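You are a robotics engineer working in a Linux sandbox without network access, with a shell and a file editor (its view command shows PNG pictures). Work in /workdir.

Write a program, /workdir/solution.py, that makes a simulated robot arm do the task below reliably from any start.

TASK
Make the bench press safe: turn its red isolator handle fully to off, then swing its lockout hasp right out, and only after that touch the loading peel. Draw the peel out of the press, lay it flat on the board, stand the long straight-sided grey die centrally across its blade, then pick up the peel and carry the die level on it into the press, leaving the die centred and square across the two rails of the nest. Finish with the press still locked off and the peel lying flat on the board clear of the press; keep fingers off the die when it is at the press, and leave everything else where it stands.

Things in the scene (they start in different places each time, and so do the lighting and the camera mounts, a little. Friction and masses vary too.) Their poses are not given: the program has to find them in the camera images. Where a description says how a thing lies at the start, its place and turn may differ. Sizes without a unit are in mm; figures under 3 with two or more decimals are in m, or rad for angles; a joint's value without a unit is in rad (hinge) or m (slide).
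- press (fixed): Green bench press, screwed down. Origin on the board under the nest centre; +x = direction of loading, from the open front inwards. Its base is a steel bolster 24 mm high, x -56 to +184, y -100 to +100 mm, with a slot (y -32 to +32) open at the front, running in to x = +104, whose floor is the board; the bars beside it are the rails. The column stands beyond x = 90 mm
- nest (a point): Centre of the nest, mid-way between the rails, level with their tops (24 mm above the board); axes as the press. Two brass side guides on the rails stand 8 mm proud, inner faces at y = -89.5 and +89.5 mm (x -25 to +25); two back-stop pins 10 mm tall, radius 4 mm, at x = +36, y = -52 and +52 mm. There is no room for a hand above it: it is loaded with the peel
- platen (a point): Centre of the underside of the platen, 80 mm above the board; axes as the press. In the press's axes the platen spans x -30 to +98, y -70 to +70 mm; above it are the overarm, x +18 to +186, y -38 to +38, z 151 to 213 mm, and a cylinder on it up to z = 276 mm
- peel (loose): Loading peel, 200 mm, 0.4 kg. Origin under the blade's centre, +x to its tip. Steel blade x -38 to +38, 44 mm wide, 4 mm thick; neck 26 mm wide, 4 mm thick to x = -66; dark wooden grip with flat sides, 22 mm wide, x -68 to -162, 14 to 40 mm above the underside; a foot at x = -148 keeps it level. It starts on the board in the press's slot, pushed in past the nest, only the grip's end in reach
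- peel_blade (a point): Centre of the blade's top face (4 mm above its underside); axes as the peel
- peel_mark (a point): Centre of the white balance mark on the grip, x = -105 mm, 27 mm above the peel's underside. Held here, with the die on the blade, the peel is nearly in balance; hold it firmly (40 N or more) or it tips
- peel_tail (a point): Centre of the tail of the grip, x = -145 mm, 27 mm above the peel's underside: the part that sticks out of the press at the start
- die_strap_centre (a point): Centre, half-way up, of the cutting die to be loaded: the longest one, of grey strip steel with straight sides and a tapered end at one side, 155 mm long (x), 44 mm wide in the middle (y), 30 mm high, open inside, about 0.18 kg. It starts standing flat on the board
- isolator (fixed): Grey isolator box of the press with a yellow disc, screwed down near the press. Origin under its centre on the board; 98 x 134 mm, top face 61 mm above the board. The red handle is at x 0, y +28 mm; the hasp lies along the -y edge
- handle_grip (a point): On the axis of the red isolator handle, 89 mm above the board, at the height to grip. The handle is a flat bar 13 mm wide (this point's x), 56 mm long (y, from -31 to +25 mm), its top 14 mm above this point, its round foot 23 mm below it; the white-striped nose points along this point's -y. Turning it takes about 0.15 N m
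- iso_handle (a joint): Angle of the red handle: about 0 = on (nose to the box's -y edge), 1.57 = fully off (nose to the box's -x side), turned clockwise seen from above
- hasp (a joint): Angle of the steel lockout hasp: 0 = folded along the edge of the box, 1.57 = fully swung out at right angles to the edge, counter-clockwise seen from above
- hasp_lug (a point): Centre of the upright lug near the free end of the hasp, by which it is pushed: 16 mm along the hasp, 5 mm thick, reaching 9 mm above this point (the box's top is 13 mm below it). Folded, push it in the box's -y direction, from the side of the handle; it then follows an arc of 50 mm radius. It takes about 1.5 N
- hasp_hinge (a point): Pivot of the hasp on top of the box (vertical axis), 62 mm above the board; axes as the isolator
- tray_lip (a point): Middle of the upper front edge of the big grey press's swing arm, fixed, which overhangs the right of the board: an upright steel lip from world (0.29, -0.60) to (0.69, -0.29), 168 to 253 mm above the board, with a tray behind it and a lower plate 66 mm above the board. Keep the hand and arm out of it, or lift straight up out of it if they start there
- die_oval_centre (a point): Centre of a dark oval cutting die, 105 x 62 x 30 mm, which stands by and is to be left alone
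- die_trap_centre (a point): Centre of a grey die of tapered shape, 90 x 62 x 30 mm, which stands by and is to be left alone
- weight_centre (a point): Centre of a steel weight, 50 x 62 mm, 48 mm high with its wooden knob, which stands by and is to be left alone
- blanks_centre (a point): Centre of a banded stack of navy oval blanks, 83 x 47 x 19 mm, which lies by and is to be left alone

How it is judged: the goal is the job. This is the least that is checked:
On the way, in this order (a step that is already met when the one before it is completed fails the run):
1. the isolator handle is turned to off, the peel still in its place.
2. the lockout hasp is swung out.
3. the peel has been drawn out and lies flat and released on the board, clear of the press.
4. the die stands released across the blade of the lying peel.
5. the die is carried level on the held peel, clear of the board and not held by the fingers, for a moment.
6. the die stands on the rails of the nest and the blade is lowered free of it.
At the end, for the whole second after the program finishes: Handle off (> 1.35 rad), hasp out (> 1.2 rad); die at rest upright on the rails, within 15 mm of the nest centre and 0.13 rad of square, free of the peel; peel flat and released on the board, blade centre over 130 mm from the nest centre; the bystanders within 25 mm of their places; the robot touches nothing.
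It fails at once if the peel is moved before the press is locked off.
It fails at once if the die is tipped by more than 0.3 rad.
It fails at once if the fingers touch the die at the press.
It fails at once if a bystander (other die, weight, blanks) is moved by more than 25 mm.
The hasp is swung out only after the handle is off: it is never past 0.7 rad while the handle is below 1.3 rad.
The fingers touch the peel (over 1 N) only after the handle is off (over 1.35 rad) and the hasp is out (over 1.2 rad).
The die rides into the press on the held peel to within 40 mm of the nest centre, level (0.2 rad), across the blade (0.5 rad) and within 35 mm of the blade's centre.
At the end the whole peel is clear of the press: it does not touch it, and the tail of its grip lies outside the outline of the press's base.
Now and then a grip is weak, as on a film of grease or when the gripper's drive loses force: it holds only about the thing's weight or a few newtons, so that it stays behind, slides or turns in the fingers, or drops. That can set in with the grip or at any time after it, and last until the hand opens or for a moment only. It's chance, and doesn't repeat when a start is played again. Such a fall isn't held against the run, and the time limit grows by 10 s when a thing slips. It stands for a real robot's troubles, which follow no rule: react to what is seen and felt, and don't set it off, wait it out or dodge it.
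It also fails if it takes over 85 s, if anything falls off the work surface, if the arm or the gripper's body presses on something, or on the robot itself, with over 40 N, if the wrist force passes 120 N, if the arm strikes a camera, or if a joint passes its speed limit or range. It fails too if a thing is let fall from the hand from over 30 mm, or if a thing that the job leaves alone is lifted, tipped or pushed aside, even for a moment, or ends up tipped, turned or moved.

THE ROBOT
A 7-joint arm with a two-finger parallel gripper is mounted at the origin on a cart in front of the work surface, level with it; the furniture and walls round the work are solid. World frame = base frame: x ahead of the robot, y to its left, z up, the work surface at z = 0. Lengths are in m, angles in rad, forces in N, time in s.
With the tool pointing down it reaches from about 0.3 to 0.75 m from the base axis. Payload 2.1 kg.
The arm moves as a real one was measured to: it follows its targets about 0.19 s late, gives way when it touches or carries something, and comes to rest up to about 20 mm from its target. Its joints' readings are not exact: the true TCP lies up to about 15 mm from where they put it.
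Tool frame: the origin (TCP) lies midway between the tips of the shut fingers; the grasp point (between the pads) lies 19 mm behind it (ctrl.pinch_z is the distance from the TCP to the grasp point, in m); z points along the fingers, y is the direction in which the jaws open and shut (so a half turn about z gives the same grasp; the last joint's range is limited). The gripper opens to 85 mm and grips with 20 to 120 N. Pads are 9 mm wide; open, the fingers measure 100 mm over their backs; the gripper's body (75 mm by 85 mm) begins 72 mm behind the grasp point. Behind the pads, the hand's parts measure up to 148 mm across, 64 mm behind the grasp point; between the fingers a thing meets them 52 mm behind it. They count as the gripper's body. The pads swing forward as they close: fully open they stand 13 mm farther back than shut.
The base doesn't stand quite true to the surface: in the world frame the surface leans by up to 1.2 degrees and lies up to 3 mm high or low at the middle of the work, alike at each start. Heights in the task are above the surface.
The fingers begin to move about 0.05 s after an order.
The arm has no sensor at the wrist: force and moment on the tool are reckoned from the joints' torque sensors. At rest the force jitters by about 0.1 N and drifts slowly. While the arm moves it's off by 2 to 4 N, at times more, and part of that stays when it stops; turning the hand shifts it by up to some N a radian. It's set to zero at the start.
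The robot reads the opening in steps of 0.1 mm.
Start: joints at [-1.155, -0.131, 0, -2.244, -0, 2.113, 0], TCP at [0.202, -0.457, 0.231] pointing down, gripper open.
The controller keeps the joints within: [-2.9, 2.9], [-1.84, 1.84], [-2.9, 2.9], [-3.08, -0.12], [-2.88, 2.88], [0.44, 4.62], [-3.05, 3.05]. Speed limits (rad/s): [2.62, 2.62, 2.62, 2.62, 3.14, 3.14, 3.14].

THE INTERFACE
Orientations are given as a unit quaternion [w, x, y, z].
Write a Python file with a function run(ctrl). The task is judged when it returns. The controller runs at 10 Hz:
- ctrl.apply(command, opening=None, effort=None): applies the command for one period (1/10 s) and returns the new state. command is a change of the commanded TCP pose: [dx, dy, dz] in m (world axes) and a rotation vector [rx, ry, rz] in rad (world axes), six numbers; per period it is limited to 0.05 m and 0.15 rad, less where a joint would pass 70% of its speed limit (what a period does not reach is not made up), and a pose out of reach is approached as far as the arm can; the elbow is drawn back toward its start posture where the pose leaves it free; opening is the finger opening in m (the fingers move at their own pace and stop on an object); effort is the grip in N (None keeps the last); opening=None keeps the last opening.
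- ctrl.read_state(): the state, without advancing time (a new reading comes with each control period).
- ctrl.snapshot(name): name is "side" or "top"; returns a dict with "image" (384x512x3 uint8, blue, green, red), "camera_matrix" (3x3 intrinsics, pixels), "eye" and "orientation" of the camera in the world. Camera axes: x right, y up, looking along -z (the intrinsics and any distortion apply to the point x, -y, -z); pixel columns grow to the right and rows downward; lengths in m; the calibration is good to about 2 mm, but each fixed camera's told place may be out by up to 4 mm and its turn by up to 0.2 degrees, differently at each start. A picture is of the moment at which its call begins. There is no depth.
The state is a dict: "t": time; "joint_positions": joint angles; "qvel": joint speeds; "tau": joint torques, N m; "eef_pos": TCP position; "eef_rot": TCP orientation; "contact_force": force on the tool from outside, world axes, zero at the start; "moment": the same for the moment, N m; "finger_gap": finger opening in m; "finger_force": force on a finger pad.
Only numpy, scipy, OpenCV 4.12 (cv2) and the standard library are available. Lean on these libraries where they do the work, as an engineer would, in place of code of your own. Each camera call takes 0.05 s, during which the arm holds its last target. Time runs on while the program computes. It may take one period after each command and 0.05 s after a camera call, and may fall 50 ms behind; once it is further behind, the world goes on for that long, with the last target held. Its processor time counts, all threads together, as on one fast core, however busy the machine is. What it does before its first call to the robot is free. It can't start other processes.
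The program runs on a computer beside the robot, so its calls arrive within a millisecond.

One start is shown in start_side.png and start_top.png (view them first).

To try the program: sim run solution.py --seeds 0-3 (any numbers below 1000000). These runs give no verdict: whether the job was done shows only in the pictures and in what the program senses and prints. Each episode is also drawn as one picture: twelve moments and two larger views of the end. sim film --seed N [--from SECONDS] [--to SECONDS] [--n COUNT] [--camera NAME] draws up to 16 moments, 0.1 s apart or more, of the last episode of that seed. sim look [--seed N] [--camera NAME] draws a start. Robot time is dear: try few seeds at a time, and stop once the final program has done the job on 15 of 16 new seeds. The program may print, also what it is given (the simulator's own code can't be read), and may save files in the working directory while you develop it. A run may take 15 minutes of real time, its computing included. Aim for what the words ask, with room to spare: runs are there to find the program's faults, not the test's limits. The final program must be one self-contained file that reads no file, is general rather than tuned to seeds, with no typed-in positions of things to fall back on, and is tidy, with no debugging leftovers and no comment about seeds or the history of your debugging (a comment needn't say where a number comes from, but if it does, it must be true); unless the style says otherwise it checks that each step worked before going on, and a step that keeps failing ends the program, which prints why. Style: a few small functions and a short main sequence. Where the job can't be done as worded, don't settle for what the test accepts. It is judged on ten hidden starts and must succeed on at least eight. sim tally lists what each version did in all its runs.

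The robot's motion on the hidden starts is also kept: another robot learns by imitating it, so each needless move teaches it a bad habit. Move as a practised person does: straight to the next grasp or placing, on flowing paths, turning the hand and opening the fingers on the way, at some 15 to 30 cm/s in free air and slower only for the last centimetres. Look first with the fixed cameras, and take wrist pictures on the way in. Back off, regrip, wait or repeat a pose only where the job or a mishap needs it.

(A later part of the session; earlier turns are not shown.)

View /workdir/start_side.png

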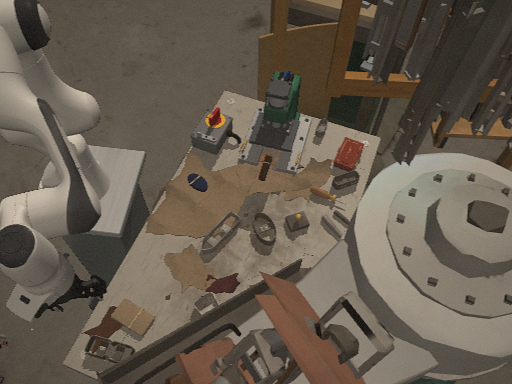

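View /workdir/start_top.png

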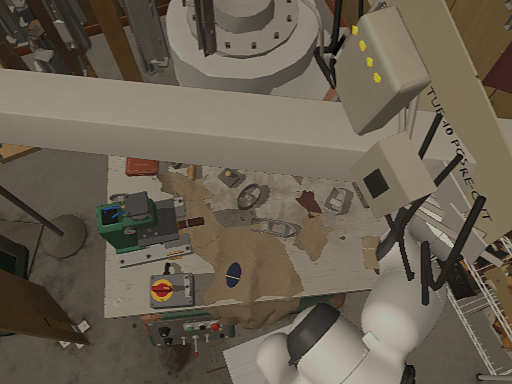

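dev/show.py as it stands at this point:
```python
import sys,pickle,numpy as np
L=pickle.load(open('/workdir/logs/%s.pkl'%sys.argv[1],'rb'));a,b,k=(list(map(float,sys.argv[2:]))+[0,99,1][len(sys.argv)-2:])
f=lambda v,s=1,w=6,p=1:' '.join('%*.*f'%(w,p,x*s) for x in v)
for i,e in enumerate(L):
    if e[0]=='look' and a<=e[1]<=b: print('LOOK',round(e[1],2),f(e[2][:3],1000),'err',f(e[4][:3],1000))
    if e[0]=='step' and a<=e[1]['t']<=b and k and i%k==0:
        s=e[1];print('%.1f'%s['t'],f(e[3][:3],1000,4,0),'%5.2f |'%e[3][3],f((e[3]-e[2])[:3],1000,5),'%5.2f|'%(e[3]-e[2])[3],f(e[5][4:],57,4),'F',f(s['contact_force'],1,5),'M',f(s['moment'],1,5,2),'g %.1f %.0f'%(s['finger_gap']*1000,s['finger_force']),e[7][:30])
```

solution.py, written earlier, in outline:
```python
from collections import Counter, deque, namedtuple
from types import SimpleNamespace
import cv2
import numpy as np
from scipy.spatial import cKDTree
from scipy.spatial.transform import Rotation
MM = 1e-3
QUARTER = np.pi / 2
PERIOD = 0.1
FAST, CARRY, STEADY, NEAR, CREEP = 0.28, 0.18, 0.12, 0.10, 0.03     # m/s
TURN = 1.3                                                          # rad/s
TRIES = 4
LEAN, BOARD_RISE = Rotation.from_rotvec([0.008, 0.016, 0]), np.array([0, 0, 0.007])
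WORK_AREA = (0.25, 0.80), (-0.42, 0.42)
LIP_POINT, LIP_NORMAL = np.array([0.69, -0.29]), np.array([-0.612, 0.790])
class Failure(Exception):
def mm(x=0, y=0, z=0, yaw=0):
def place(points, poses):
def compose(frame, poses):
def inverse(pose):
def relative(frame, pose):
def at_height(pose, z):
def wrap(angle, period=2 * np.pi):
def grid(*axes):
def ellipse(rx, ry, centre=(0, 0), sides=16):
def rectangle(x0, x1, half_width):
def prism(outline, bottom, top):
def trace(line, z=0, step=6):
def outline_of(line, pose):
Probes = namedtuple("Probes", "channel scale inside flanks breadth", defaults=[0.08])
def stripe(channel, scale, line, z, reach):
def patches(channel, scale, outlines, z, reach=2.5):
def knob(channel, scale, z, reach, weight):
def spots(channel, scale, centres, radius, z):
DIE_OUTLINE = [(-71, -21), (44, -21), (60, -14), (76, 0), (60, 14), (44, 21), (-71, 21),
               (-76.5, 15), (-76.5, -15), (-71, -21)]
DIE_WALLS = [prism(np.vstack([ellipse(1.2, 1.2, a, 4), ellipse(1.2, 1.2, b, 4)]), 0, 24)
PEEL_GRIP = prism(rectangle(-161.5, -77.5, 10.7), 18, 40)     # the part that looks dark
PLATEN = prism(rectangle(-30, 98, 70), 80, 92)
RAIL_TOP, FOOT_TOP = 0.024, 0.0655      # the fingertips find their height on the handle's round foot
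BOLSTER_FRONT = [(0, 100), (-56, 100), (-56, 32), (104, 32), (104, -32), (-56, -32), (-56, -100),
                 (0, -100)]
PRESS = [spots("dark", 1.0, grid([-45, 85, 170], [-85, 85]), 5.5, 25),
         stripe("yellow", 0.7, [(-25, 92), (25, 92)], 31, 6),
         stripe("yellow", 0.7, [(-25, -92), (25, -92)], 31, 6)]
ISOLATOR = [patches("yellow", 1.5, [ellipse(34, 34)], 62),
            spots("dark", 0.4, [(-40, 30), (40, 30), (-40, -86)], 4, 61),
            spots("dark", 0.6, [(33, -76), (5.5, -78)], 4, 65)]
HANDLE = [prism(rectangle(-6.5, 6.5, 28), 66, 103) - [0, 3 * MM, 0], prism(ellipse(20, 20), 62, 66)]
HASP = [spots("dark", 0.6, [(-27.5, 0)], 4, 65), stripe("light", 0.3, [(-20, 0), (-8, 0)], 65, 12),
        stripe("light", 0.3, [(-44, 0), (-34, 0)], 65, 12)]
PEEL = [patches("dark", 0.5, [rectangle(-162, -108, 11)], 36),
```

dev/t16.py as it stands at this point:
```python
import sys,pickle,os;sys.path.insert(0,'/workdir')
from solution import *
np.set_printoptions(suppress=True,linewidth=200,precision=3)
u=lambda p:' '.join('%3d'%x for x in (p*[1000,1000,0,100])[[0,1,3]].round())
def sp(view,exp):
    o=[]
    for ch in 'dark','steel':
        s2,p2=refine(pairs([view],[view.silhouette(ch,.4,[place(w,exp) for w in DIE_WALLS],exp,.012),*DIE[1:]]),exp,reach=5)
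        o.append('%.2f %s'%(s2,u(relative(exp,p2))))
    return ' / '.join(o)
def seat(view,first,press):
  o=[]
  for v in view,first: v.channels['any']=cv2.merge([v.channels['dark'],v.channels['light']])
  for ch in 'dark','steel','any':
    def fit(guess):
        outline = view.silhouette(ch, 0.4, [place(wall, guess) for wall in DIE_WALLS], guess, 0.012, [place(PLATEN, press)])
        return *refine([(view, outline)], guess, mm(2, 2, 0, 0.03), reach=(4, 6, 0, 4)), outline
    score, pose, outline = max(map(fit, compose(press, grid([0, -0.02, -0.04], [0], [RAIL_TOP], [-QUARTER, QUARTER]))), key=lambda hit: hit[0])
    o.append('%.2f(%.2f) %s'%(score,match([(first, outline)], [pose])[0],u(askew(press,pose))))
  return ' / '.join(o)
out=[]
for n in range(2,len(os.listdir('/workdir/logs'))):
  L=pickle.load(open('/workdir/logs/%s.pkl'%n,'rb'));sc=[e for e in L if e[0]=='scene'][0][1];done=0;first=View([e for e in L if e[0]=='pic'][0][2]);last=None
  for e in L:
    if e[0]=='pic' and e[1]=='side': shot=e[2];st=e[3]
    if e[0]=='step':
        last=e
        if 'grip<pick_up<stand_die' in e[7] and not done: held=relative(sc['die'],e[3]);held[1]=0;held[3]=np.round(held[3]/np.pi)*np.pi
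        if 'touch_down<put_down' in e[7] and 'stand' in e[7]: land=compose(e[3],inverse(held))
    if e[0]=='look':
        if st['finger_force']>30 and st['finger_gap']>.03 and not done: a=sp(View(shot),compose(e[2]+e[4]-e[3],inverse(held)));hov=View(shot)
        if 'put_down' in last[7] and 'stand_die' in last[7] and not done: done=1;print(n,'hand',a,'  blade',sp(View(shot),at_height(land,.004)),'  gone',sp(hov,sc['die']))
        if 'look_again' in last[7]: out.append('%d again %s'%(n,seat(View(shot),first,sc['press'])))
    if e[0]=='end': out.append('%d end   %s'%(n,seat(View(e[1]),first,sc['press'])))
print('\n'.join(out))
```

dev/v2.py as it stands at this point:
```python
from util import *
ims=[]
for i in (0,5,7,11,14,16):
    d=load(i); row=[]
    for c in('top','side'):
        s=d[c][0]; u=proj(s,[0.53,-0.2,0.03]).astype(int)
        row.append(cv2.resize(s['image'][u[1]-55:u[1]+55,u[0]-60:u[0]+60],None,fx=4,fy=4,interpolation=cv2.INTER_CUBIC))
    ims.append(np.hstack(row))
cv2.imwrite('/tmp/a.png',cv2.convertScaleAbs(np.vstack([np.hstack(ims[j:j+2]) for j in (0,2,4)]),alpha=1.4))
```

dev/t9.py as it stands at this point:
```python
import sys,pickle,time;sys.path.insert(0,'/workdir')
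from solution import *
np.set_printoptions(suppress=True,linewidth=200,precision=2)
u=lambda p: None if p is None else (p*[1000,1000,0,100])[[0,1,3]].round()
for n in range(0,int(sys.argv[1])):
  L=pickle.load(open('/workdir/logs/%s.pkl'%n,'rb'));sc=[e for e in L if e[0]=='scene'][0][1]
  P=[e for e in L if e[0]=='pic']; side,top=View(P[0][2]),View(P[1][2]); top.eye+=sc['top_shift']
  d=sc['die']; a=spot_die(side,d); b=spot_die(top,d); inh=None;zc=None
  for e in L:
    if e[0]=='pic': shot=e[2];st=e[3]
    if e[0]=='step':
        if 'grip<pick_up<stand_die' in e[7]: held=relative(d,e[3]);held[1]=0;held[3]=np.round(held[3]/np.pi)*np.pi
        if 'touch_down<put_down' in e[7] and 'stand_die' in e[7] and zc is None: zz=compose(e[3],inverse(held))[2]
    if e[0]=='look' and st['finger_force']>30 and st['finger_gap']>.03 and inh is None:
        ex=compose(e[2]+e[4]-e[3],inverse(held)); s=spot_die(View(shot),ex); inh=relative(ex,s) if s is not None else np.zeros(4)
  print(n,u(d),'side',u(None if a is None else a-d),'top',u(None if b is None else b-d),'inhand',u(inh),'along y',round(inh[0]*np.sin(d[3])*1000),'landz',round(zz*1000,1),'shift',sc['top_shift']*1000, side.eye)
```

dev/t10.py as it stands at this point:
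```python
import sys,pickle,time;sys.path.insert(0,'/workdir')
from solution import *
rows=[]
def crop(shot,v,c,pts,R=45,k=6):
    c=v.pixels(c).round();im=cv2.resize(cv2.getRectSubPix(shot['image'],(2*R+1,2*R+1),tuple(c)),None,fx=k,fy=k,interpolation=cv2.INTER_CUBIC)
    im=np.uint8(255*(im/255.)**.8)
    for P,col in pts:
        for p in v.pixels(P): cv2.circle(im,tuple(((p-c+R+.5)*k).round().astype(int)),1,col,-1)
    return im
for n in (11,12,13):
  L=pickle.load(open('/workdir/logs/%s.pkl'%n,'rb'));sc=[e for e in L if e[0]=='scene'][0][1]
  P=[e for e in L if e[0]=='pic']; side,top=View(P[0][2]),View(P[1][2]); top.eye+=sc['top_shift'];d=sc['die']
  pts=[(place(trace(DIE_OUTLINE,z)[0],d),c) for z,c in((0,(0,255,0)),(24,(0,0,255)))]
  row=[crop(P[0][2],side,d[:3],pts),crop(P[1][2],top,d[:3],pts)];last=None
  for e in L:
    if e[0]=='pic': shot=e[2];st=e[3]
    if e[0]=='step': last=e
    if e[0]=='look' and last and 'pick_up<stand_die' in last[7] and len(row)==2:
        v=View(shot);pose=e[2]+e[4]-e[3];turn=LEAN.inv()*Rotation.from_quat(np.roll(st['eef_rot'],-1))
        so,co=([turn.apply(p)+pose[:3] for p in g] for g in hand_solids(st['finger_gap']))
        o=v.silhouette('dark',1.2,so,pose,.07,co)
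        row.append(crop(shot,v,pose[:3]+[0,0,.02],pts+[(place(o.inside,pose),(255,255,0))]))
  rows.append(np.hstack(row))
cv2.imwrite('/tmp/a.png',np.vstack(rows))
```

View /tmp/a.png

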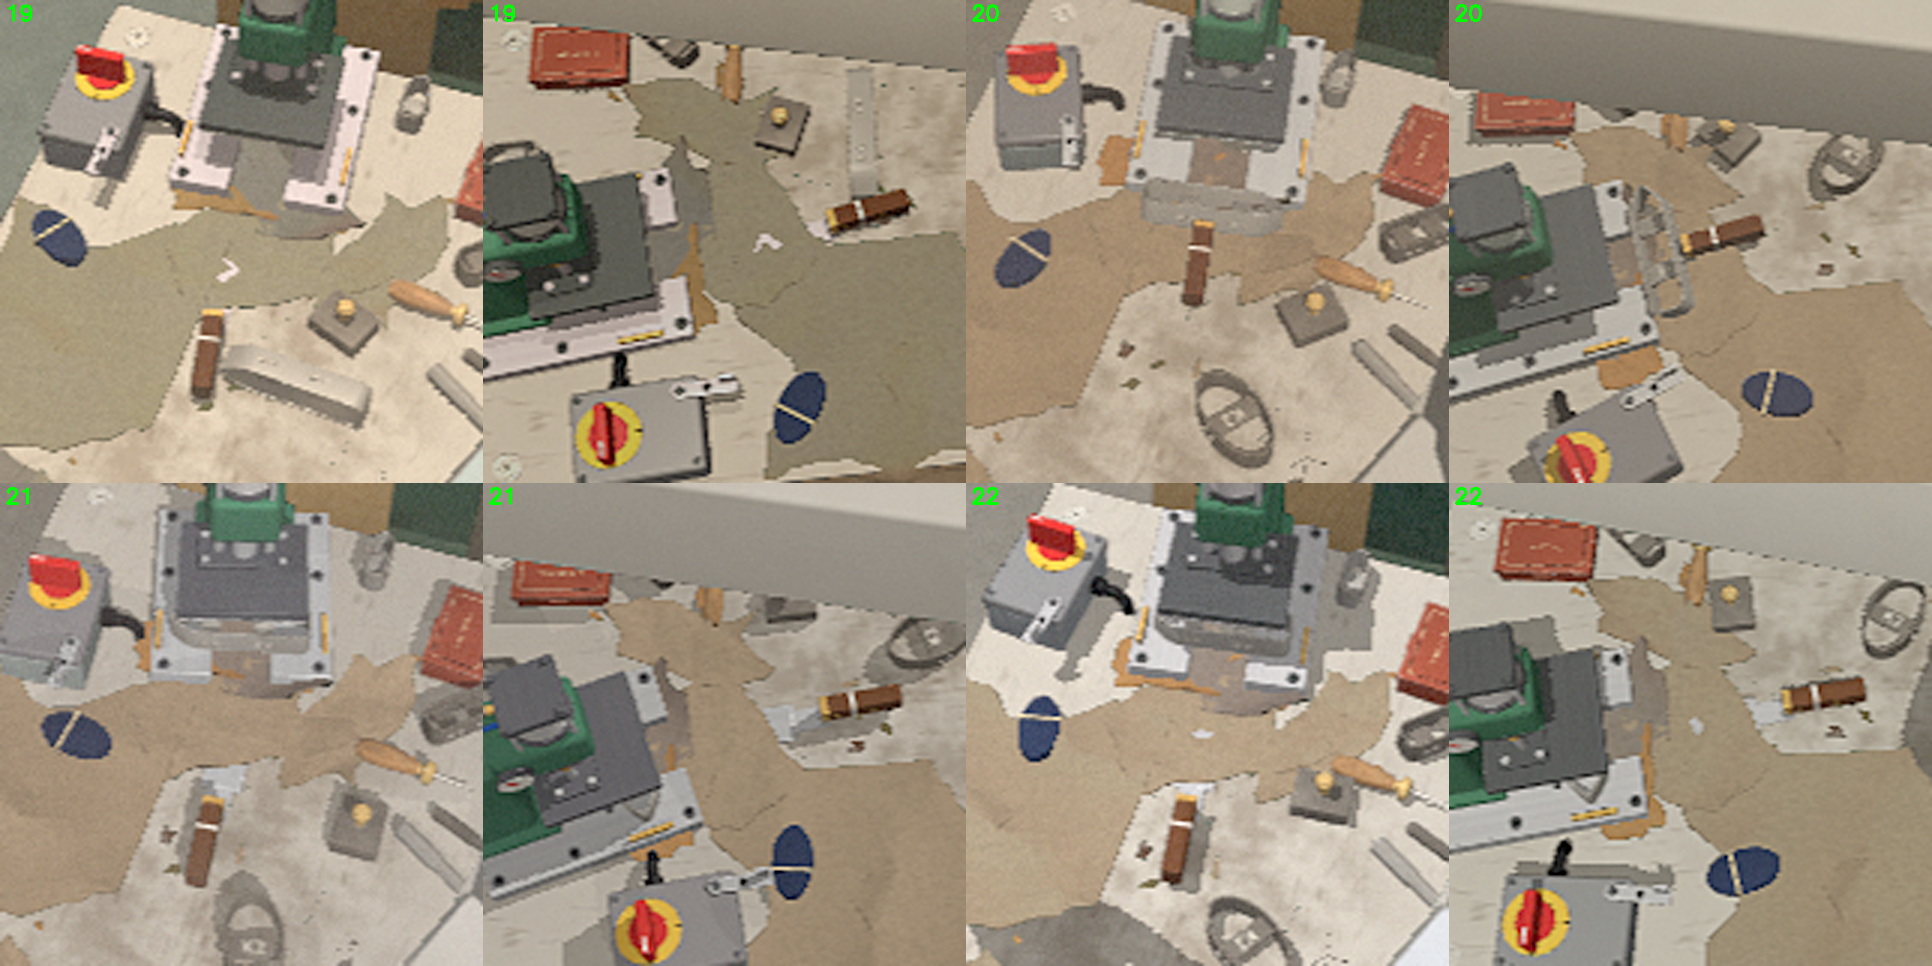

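```bash
cd /workdir && OMP_NUM_THREADS=1 python3 dev/t16.py | grep -E "^(19|2[0-2]) "; cat > dev/t17.py <<'EOF'
import sys,pickle,os;sys.path.insert(0,'/workdir')
from solution import *
ims=[]
for n in sys.argv[1].split(','):
  L=pickle.load(open('/workdir/logs/%s.pkl'%n,'rb'));sc=[e for e in L if e[0]=='scene'][0][1];k=0
  for e in L:
    if e[0]=='pic' and e[1]=='side': shot=e[2];st=e[3]
    if e[0]=='step': last=e
    if e[0]=='look' and 'load_die' in last[7] and .015<st['finger_gap']<.023 and k<2:
        k+=1;v=View(shot);hand=e[2]+e[4]-e[3];peel=compose(hand,inverse(MARK));R=40;z=6
        c=v.pixels(compose(peel,mm(-70,0,20))[:3]).round();im=cv2.resize(cv2.getRectSubPix(shot['image'],(2*R+1,2*R+1),tuple(c)),None,fx=z,fy=z,interpolation=cv2.INTER_CUBIC)
        im=np.uint8(255*(im/230.).clip(0,1)**.7)
        o=v.silhouette('dark',.6,[place(PEEL_GRIP,peel)],peel,.03)
        for P,col in (place(o.inside,peel),(0,255,0)),(place(trace(DIE_OUTLINE,4)[0],compose(peel,mm(yaw=QUARTER))),(0,0,255)):
            for p in v.pixels(P): cv2.circle(im,tuple(((p-c+R+.5)*z).round().astype(int)),1,col,-1)
        cv2.putText(im,'%s %.1f p%.2f'%(n,e[1],peel_pitch(v,peel)),(5,20),0,.7,(0,255,0),2);ims.append(im)
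ims+=[ims[0]*0]*(-len(ims)%4)
cv2.imwrite('/tmp/a.png',np.vstack([np.hstack(ims[j:j+4]) for j in range(0,len(ims),4)]))
EOF
python3 dev/t17.py 17,20,21,22,15,16
```

View /tmp/a.png

```text
19 hand 0.50   4   0  -4 / 0.67   3   0  -4   blade 0.14  -1   6   7 / 0.17   2  -1  16   gone 0.27  -8 -12 -10 / 0.29  -7 -12 -10
20 hand 0.33   8  -1   0 / 0.64   7   1   0   blade 0.36   8   0   0 / 0.64   5   2   0   gone 0.12   6   9  -9 / 0.17  12   1  -8
21 hand 0.16  -7   2  -2 / 0.63  -8  -2  -2   blade 0.20  -5   2   2 / 0.57  -7  -1  -1   gone 0.12  12   9  -1 / 0.17  10  10  -1
22 hand 0.46   8  -1   2 / 0.62   8  -1   1   blade 0.62   8   0   3 / 0.76   8  -1   1   gone 0.14   6   3  13 / 0.21  10  10  -8
19 again 0.34(0.36)  -6   3  -1 / 0.36(0.38)  -6   3   0 / 0.36(0.40)  -8   5 -12
19 end   0.34(0.36)  -6   3  -1 / 0.36(0.38)  -6   4   0 / 0.37(0.40)  -8   4 -12
20 again 0.20(0.21)  -6  10  -2 / 0.32(0.31)  -6 -10   3 / 0.33(0.36)   7   0  -3
20 end   0.20(0.21)  -7   7   9 / 0.31(0.30)  -6  -9   3 / 0.34(0.36)   7   0  -3
21 again 0.29(0.07)   5   4  13 / 0.39(0.07)  -2   5  -6 / 0.41(0.14)  -1   2  -4
21 end   0.29(0.07)   5   4  13 / 0.39(0.07)  -2   5  -6 / 0.41(0.14)  -1   2  -4
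22 end   0.55(0.05)   3   2   1 / 0.56(0.15)   3   2   1 / 0.58(0.16)   4   2   0
```

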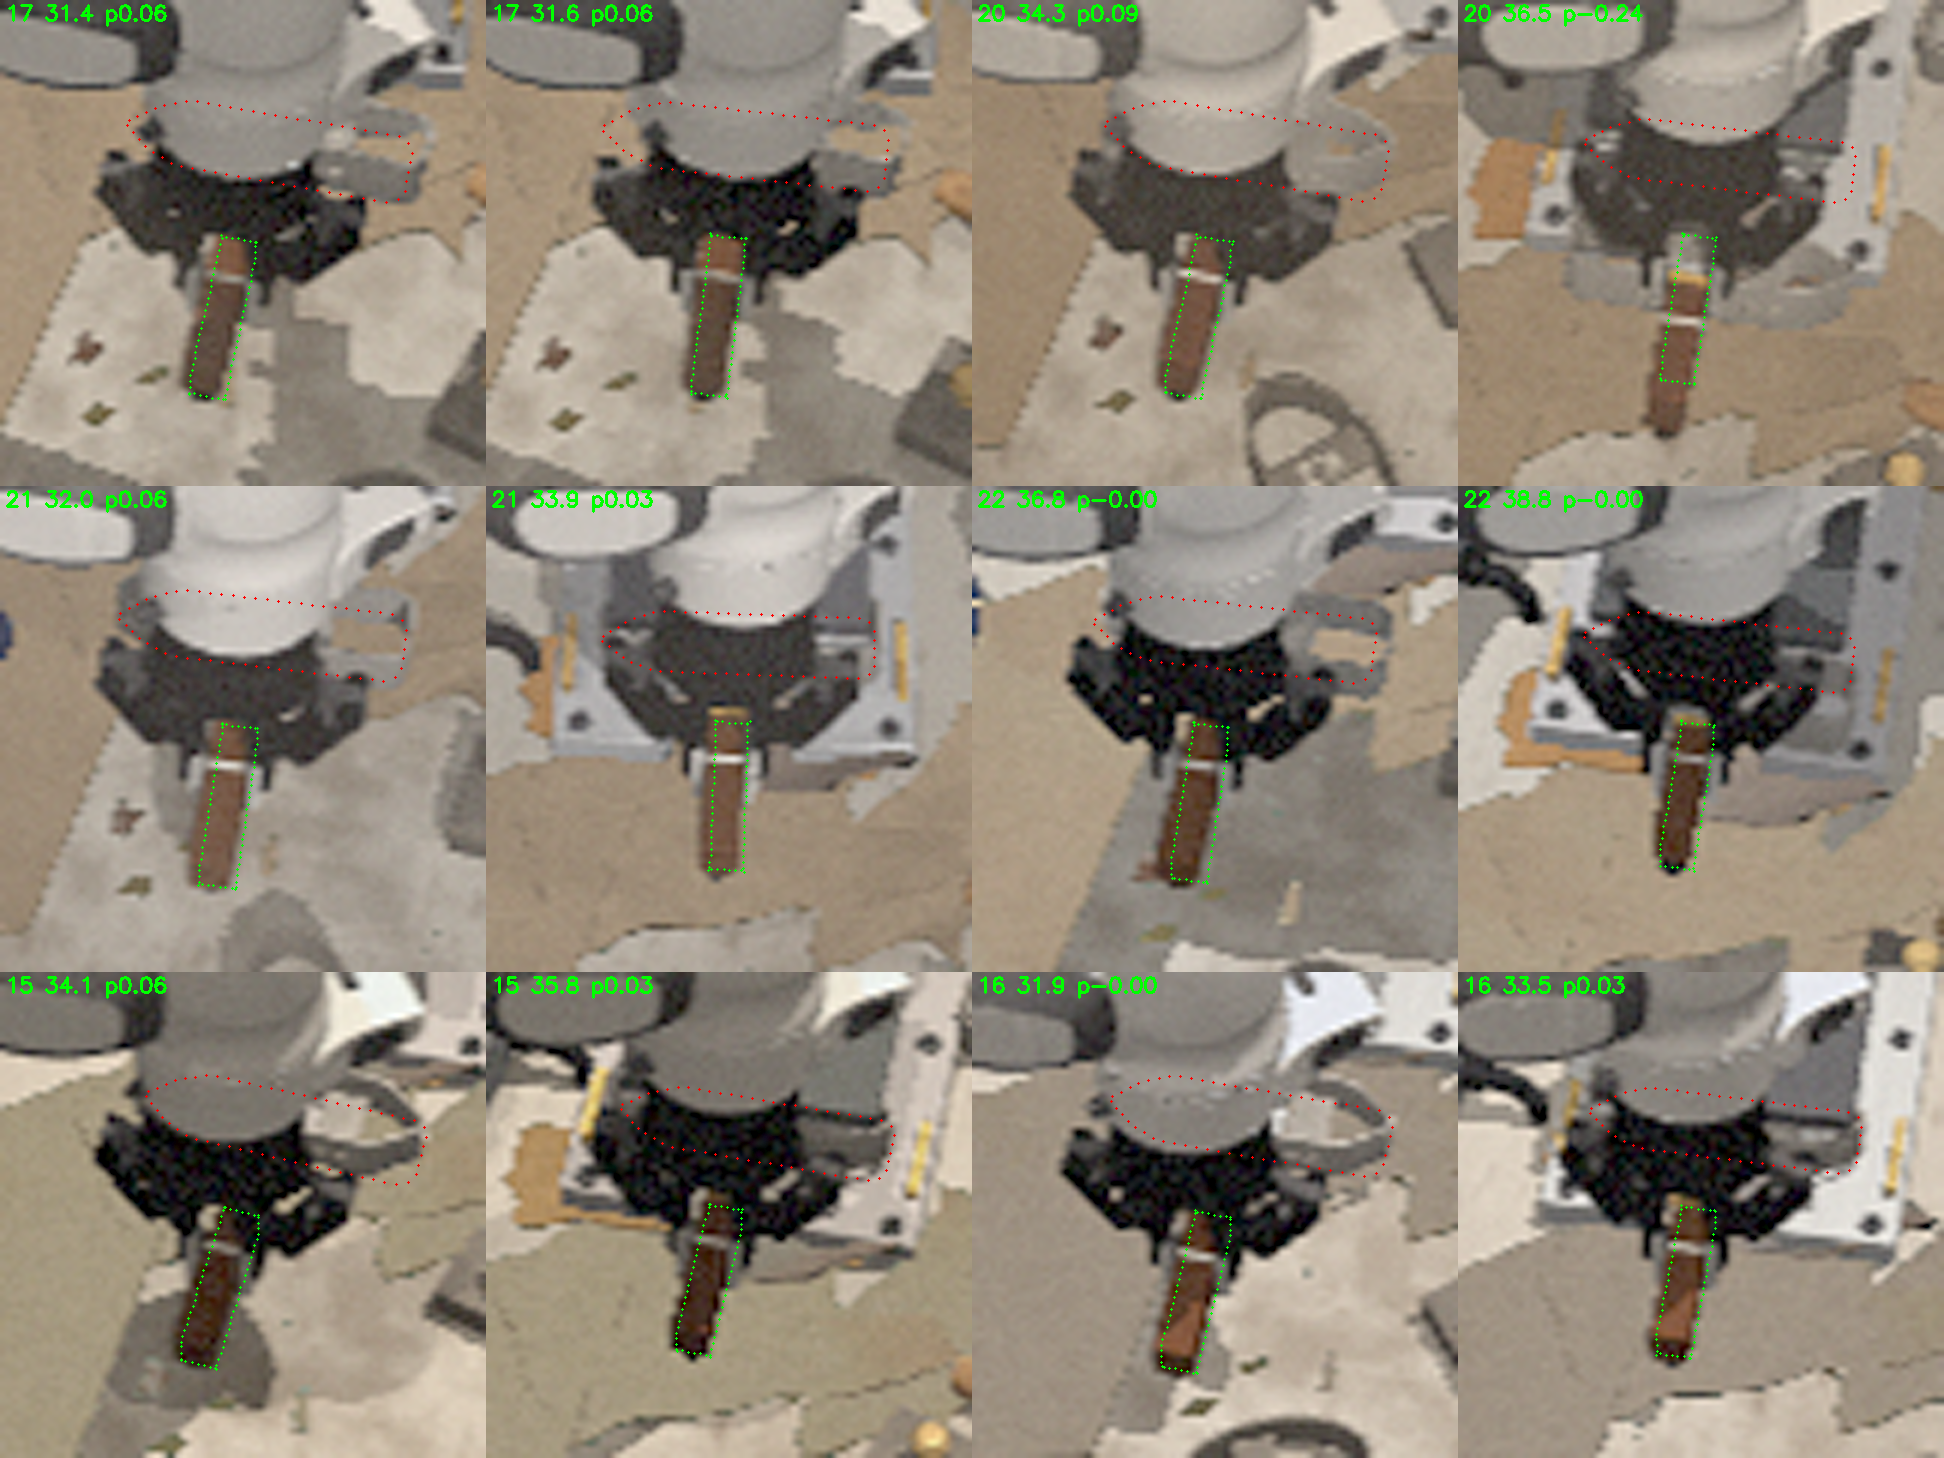

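```bash
cd /workdir && sed -i "s/for n in (11,12,13)/for n in map(int,sys.argv[1].split(','))/; s/top.eye+=sc\['top_shift'\]/top.eye=sc['top_eye']/; s/'pick_up<stand_die' in last\[7\] and len(row)==2/'stand_die' in last[7] and len(row)<4/" dev/t10.py && python3 dev/t10.py 20,21,22; for n in 20 21 22; do python3 dev/show.py $n 14 34 0; python3 dev/show.py $n 0 40 1 | grep "grip<pick_up<stand_die" | tail -1; done
```

View /tmp/a.png

```text
LOOK 14.48  594.1  120.7   98.9 err   -5.8   -0.5   -6.3
LOOK 21.63  549.4  -84.3   58.7 err   -5.1    1.3   -6.3
LOOK 23.48  381.9 -252.9   64.3 err   -5.1    1.3   -6.3
LOOK 27.33  565.9   48.4   62.2 err   -7.1    1.0   -6.3
LOOK 30.04  567.6   52.1   57.0 err   -6.1    0.1   -6.3
LOOK 31.65  552.7  -40.0   62.7 err   -5.3    1.6   -6.3
24.9  374 -263    7 -0.47 |   0.5  -1.0   1.3 -0.01| -0.3 -0.1 F   0.3   0.2  -1.7 M  0.09  0.02  0.06 g 41.5 62 grip<pick_up<stand_die
LOOK 14.52  569.1  110.0   98.2 err   -8.1   -0.0   -6.0
LOOK 19.87  564.0  -84.1   46.4 err   -7.9    1.3   -6.0
LOOK 21.72  440.7 -215.5   64.5 err   -7.9    1.3   -6.0
LOOK 25.27  576.8   47.0   61.5 err   -9.2    2.1   -6.0
LOOK 27.98  578.1   50.4   57.8 err   -8.8    1.6   -6.0
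LOOK 29.57  564.0  -39.6   63.1 err   -7.7    1.8   -6.0
LOOK 32.02  578.7  -47.4   40.9 err   -8.7    1.0   -6.0
LOOK 33.88  586.4  107.9   41.3 err   -7.9   -0.5   -6.0
23.2  436 -222    7 -0.45 |   0.6  -0.2   0.8 -0.01| -0.0 -0.1 F  -0.3   0.4  -2.1 M  0.02 -0.00 -0.02 g 41.5 62 grip<pick_up<stand_die
LOOK 15.04  564.5  127.9  101.1 err   -7.3   -0.3   -6.3
LOOK 20.09  579.9   86.7   59.1 err   -8.6    1.0   -6.3
LOOK 20.54  570.8   99.6   65.6 err   -8.5    0.6   -6.3
LOOK 25.19  551.8  -65.8   51.5 err   -8.7    2.8   -6.3
LOOK 26.24  492.6 -219.6   62.2 err   -8.7    4.2   -6.3
LOOK 30.09  553.3   84.5   67.0 err   -9.4    2.9   -6.3
LOOK 32.91  572.8   88.3   58.1 err   -9.4    1.9   -6.3
27.7  489 -230    7  1.75 |   0.3   0.3   1.4 -0.00| -0.1 -0.1 F   0.7  -0.6  -1.5 M -0.19 -0.16 -0.02 g 41.6 62 grip<pick_up<stand_die
```

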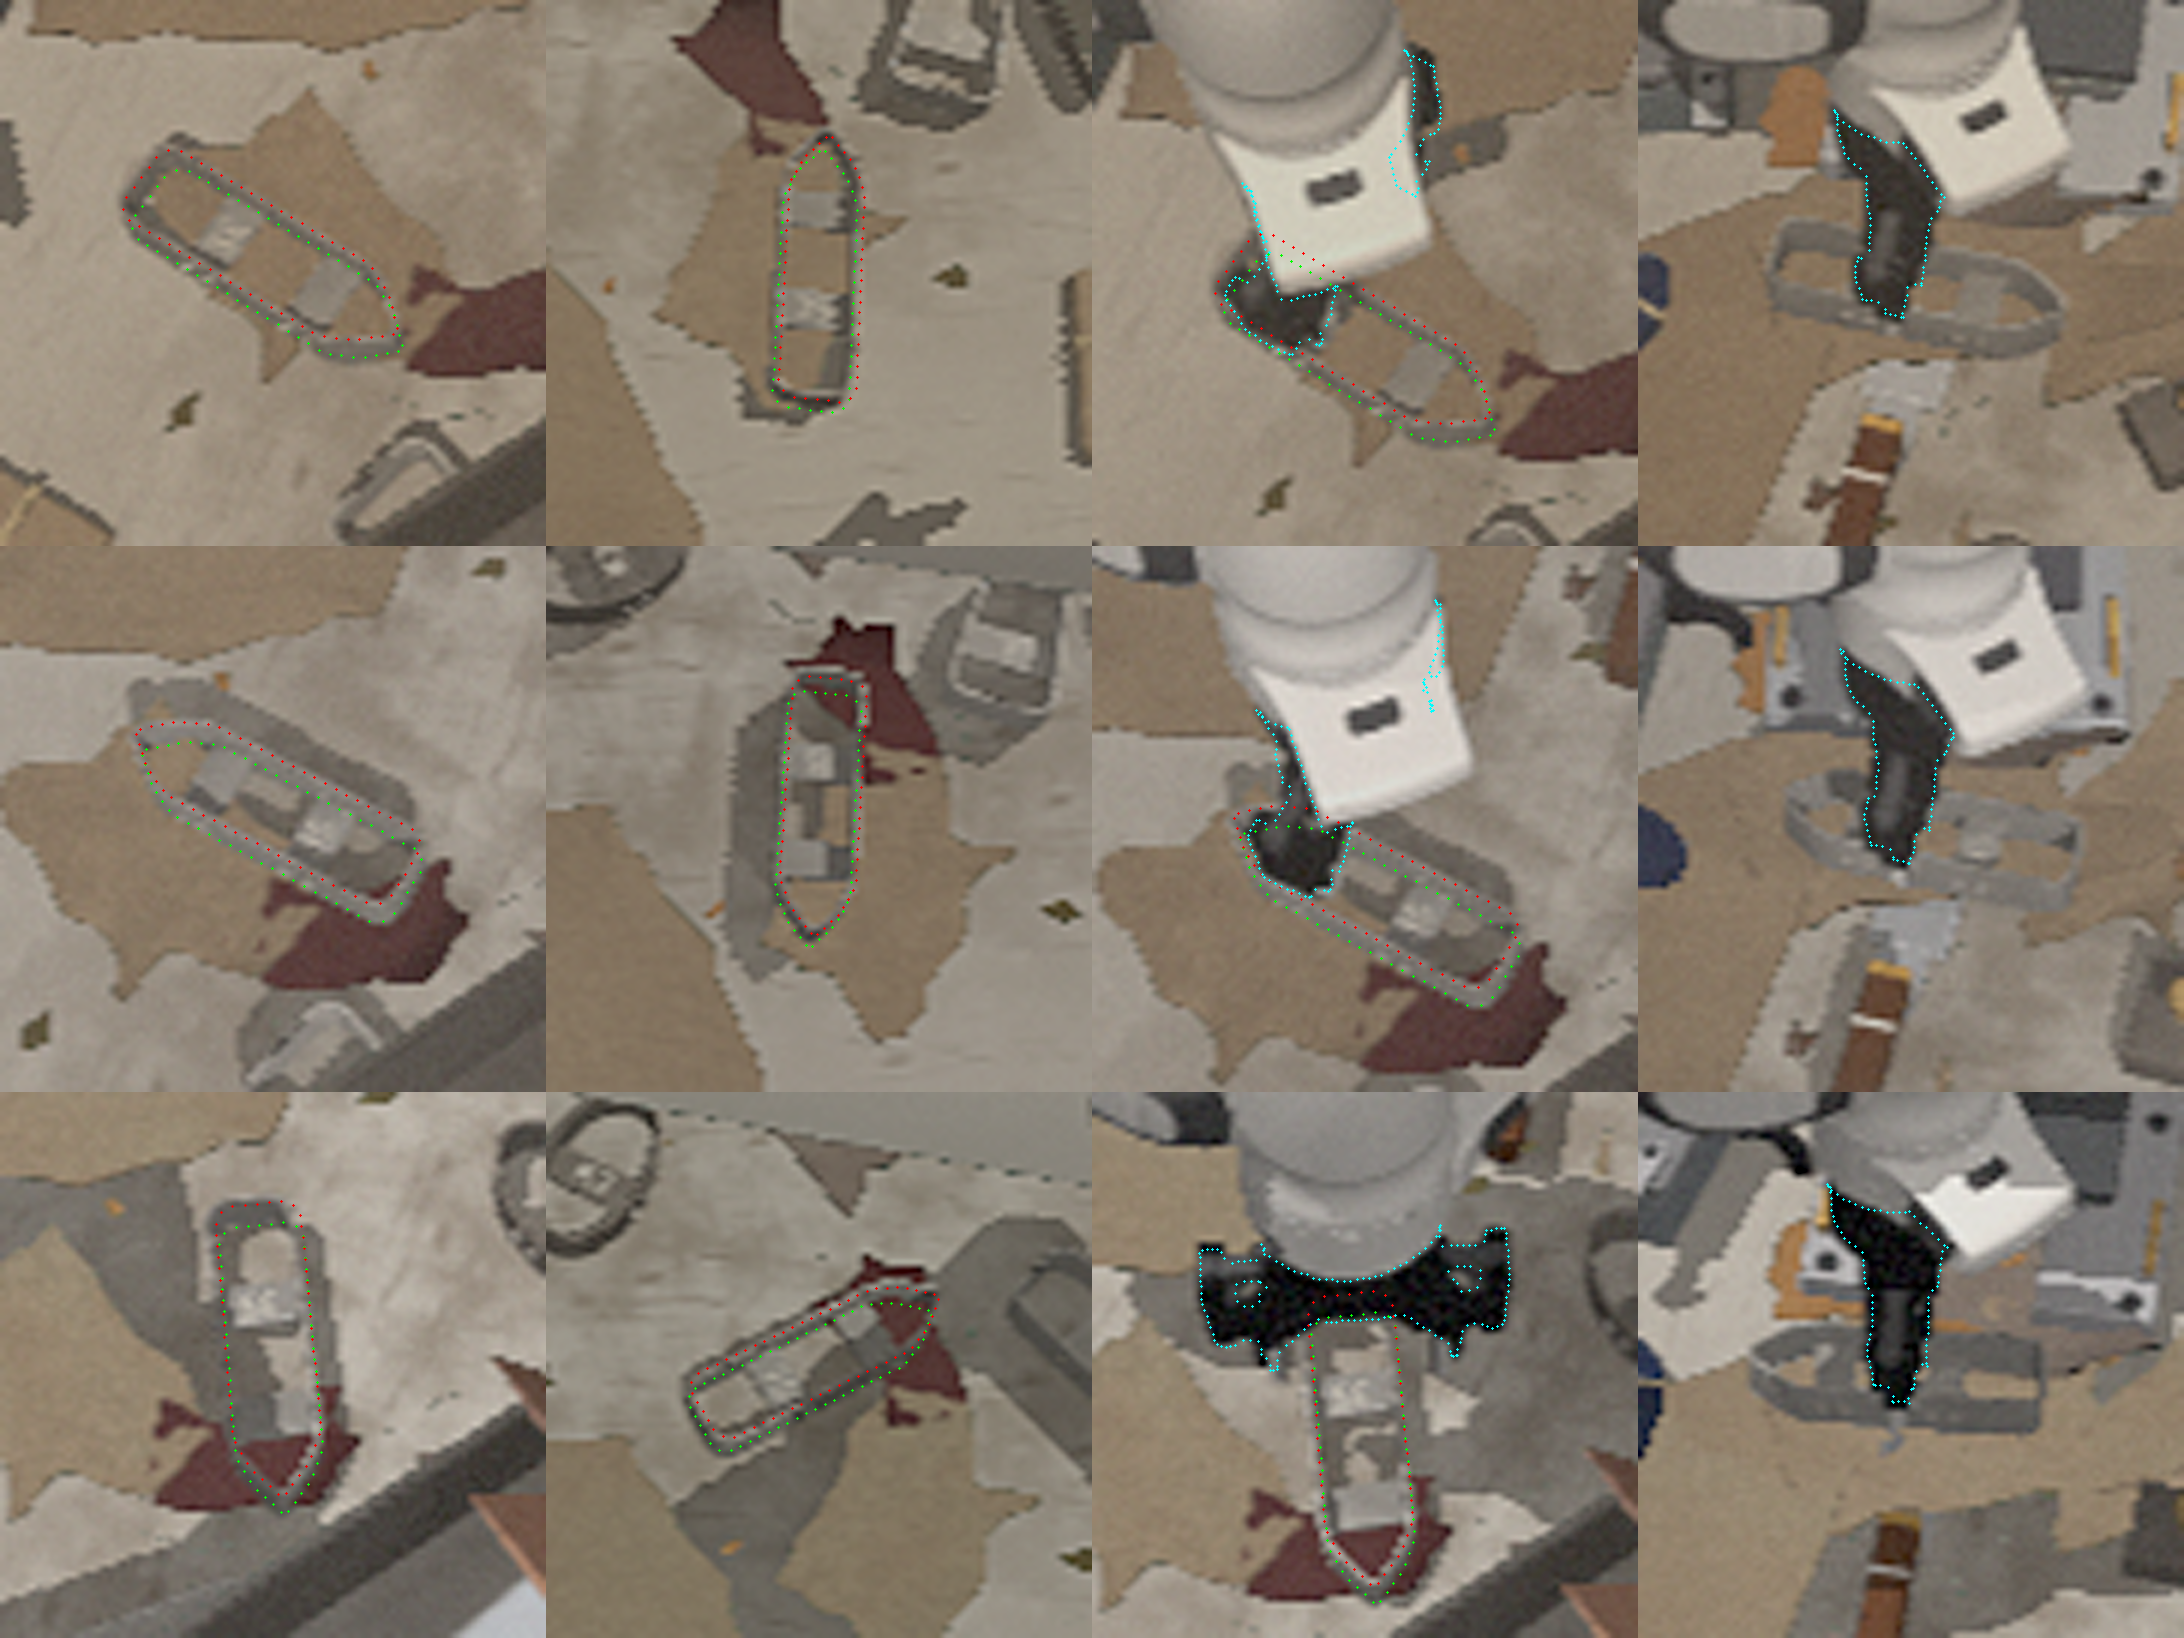

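```bash
cd /workdir && cat > dev/t18.py <<'EOF'
import sys,pickle,os;sys.path.insert(0,'/workdir')
from solution import *
np.set_printoptions(suppress=True,precision=3)
ims=[]
for n in sys.argv[1].split(','):
  L=pickle.load(open('/workdir/logs/%s.pkl'%n,'rb'));sc=[e for e in L if e[0]=='scene'][0][1]
  for e in L:
    if e[0]=='pic' and e[1]=='side': shot=e[2];st=e[3]
    if e[0]=='step':
        if 'grip<pick_up<stand_die' in e[7]: held=relative(sc['die'],e[3]);held[1]=0;held[3]=np.round(held[3]/np.pi)*np.pi
    if e[0]=='look' and st['finger_force']>30 and st['finger_gap']>.03:
        v=View(shot);hand=e[2]+e[4]-e[3];die=compose(hand,inverse(held));R=36;z=8;f=fit_die(v,die,5)[1];print(n,held,hand,relative(die,f))
        c=v.pixels(die[:3]+[0,0,.02]).round();im=cv2.resize(cv2.getRectSubPix(shot['image'],(2*R+1,2*R+1),tuple(c)),None,fx=z,fy=z,interpolation=cv2.INTER_CUBIC)
        im=np.uint8(255*(im/230.).clip(0,1)**.7)
        for P,col in (place(trace(DIE_OUTLINE,0)[0],die),(0,0,255)),(place(trace(DIE_OUTLINE,0)[0],f),(0,255,0)),(place(trace(rectangle(-4.5,4.5,24),0,2)[0],hand),(255,0,0)):
            for p in v.pixels(P): cv2.circle(im,tuple(((p-c+R+.5)*z).round().astype(int)),1,col,-1)
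        cv2.putText(im,n,(5,20),0,.7,(0,255,0),2);ims.append(im);break
ims+=[ims[0]*0]*(-len(ims)%3)
cv2.imwrite('/tmp/a.png',np.vstack([np.hstack(ims[j:j+3]) for j in range(0,len(ims),3)]))
EOF
python3 dev/t18.py 20,21,22,13,16,17
```

View /tmp/a.png

```text
20 [ 0.001  0.     0.007 -0.   ] [ 0.564  0.048  0.062 -0.174] [0.007 0.001 0.    0.   ]
21 [-0.001  0.     0.007 -3.142] [ 0.575  0.048  0.061 -0.17 ] [-0.008 -0.002  0.    -0.019]
22 [-0.     0.     0.007  3.142] [ 0.553  0.083  0.067 -0.031] [ 0.008 -0.001  0.     0.011]
13 [0.002 0.    0.008 3.142] [ 0.532  0.04   0.063 -0.148] [ 0.008 -0.002  0.    -0.022]
16 [-0.     0.     0.006 -0.   ] [ 0.514  0.033  0.061 -0.297] [0.004 0.001 0.    0.011]
17 [-0.001  0.     0.008  3.142] [ 0.582  0.021  0.062 -0.374] [ 0.    -0.001  0.     0.007]
```

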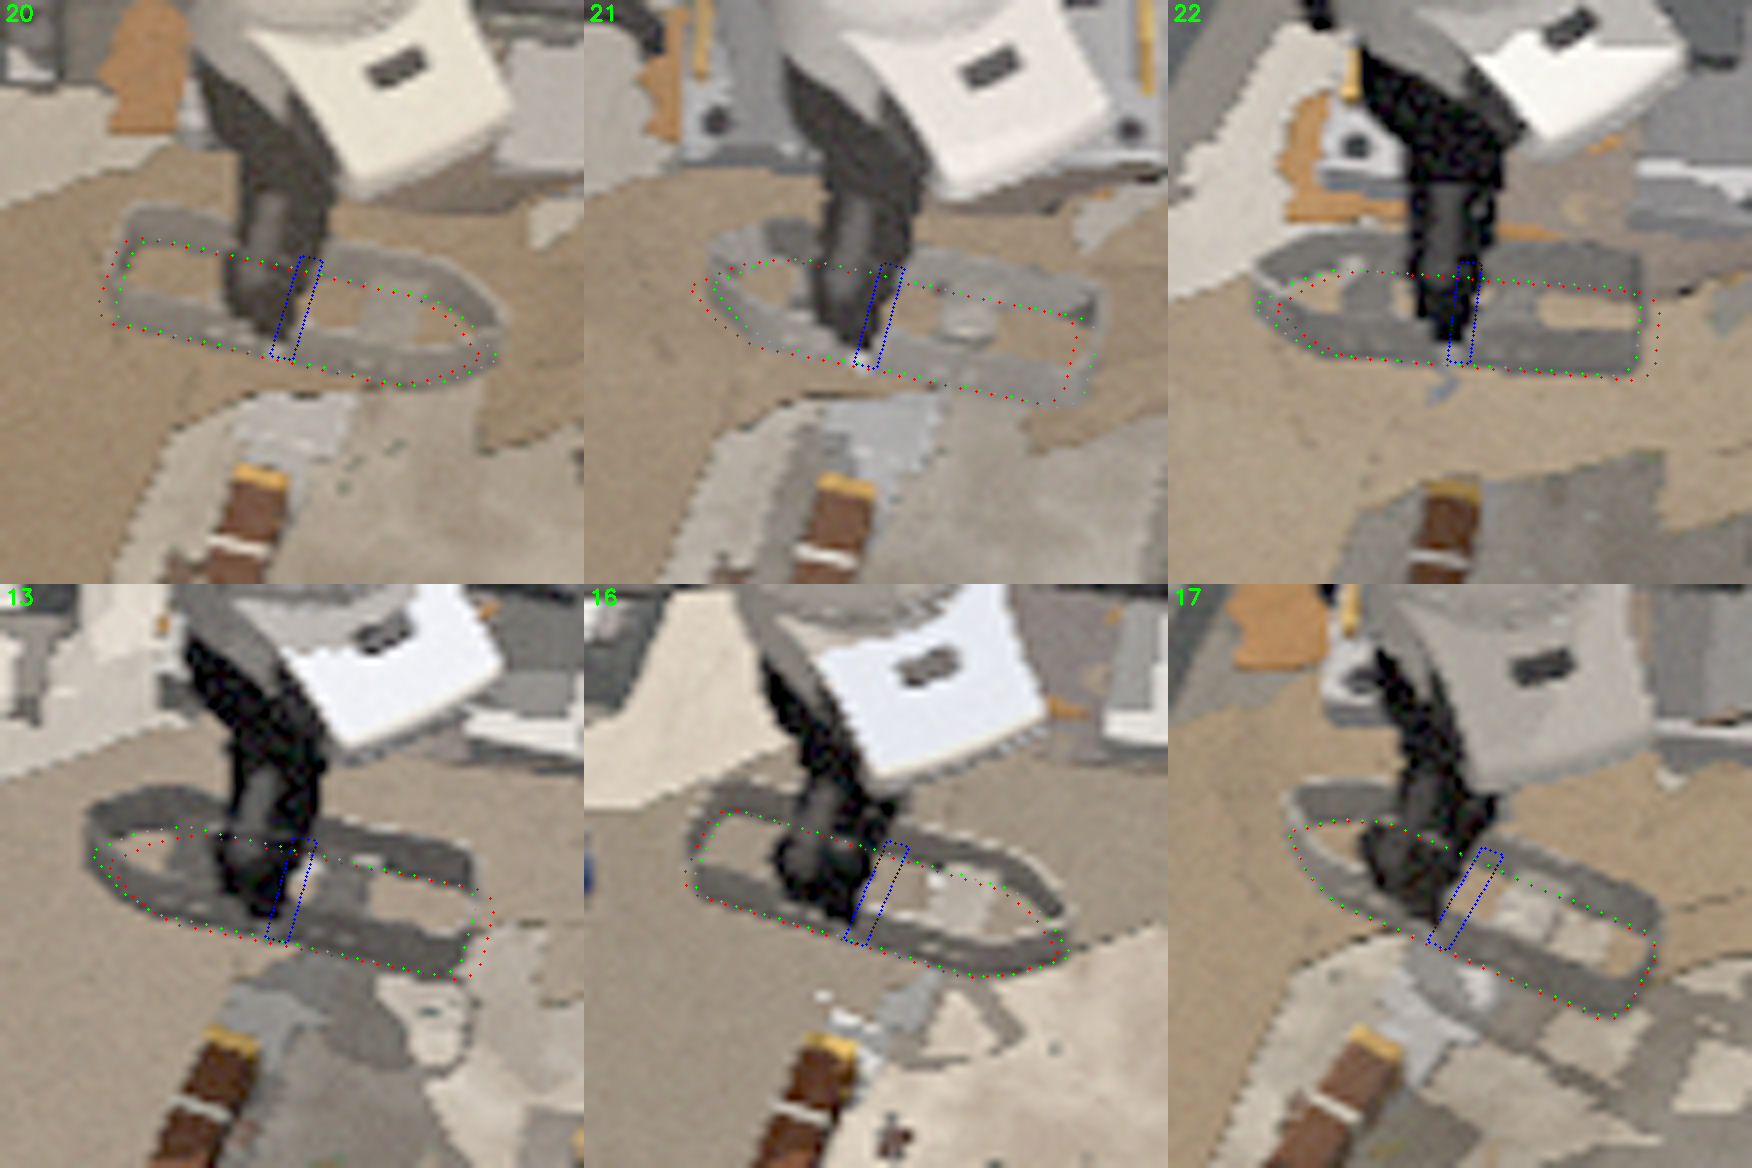

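```bash
cd /workdir && cat > dev/t19.py <<'EOF'
import sys,pickle,os;sys.path.insert(0,'/workdir')
from solution import *
np.set_printoptions(suppress=True,precision=2,linewidth=200)
for n in range(2,len(os.listdir('/workdir/logs'))):
  L=pickle.load(open('/workdir/logs/%s.pkl'%n,'rb'));sc=[e for e in L if e[0]=='scene'][0][1];k=0;die=None;land=None;g=None
  for e in L:
    if e[0]=='pic' and e[1]=='side': shot=e[2];st=e[3]
    if e[0]=='step':
        last=e
        if 'grip<pick_up<stand_die' in e[7]: held=relative(sc['die'],e[3]);held[1]=0;held[3]=np.round(held[3]/np.pi)*np.pi
        if 'touch_down<put_down' in e[7] and 'stand' in e[7]: land=compose(e[3],inverse(held))
        if 'grip<pick_up<load_die' in e[7]: g=e[3]
    if e[0]=='look':
      v=View(shot);hand=e[2]+e[4]-e[3]
      if 'put_down' in last[7] and 'stand_die' in last[7] and die is None: die=fit_die(v,at_height(land,.004),5)[1]
      if 'load_die' in last[7] and .015<st['finger_gap']<.023 and k<1:
        k+=1;ex=compose(hand,relative(g,die));turn=LEAN.inv()*Rotation.from_quat(np.roll(st['eef_rot'],-1))
        cov=[turn.apply(p)+hand[:3] for grp in hand_solids(st['finger_gap']) for p in grp]
        o=v.silhouette('steel',.4,[place(w,ex) for w in DIE_WALLS],ex,.012)
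        m=np.zeros((384,512),np.uint8)
        for c in cov: cv2.fillConvexPoly(m,cv2.convexHull(np.int32(v.pixels(c).round())),1)
        px=v.pixels(place(o.inside,ex)).round().astype(int);keep=m[px[:,1],px[:,0]]==0
        o1=o._replace(inside=o.inside[keep],flanks=[o.flanks[0][keep]])
        keep=place(o.inside,ex)[:,0]>ex[0]+.04
        o2=o._replace(inside=o.inside[keep],flanks=[o.flanks[0][keep]])
        out=[]
        for oo in o,o1,o2:
            s,p=refine([(v,oo)],ex,mm(0,2,2),reach=(0,0,12) if 0 else (0,0,12,0),levels=1) if 0 else refine([(v,oo)],ex,mm(2,0,2),reach=(4,0,13,0),levels=1)
            out.append('%.2f dz %3.0f dx %3.0f (%d)'%(s,(p-ex)[2]*1000,relative(ex,p)[0]*1000,len(oo.inside)))
        print(n,'%.0f'%(hand[2]*1000),' | '.join(out))
EOF
python3 dev/t19.py
```

```text
2 41 0.42 dz  -4 dx   2 (205) | 0.73 dz   0 dx   2 (76) | 0.69 dz  -2 dx  -0 (43)
3 42 0.45 dz  -4 dx   2 (202) | 0.79 dz  -4 dx   2 (67) | 0.87 dz  -6 dx  -0 (43)
4 40 0.43 dz  -2 dx  -0 (205) | 0.75 dz   0 dx  -0 (70) | 0.61 dz  -6 dx  -0 (61)
5 38 0.44 dz  -4 dx   0 (204) | 0.71 dz  -2 dx   0 (73) | 0.73 dz  -4 dx   0 (62)
6 41 0.35 dz  -8 dx  -0 (203) | 0.59 dz  -6 dx   2 (66) | 0.73 dz  -6 dx   2 (43)
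7 43 0.45 dz  -6 dx  -2 (203) | 0.75 dz  -6 dx  -2 (80) | 0.74 dz  -6 dx  -2 (61)
8 39 0.42 dz  -6 dx   0 (204) | 0.64 dz  -4 dx   2 (74) | 0.68 dz  -4 dx   0 (60)
9 41 0.43 dz  -2 dx   0 (203) | 0.79 dz   0 dx   0 (73) | 0.83 dz   0 dx   0 (60)
10 42 0.45 dz  -6 dx   0 (200) | 0.67 dz  -6 dx  -2 (68) | 0.74 dz  -6 dx  -2 (42)
11 39 0.40 dz -16 dx  -2 (203) | 0.66 dz   0 dx   0 (77) | 0.61 dz  -2 dx   2 (44)
12 44 0.43 dz  -6 dx  -2 (202) | 0.74 dz  -6 dx  -2 (78) | 0.79 dz  -6 dx   0 (61)
13 43 0.49 dz  -6 dx  -2 (203) | 0.82 dz  -6 dx  -2 (90) | 0.87 dz  -4 dx  -2 (60)
14 39 0.48 dz  -2 dx  -2 (203) | 0.78 dz  -2 dx  -2 (74) | 0.83 dz   0 dx  -2 (62)
15 38 0.41 dz   2 dx   0 (202) | 0.72 dz   2 dx   0 (69) | 0.83 dz   0 dx   0 (44)
16 43 0.35 dz   0 dx   2 (204) | 0.65 dz   0 dx   2 (65) | 0.76 dz   0 dx   2 (43)
17 41 0.31 dz -26 dx  -4 (207) | 0.53 dz   0 dx  -4 (79) | 0.60 dz   0 dx  -4 (62)
18 41 0.45 dz  -8 dx   2 (205) | 0.69 dz  -6 dx   2 (85) | 0.83 dz  -6 dx   2 (61)
20 41 0.26 dz -24 dx  -0 (205) | 0.40 dz   2 dx   4 (69) | 0.48 dz   0 dx   4 (44)
21 41 0.37 dz  -4 dx  -4 (209) | 0.69 dz  -4 dx  -2 (78) | 0.75 dz  -4 dx  -2 (63)
22 36 0.52 dz  -6 dx  -2 (204) | 0.76 dz  -6 dx  -0 (80) | 0.79 dz  -6 dx  -0 (61)
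```

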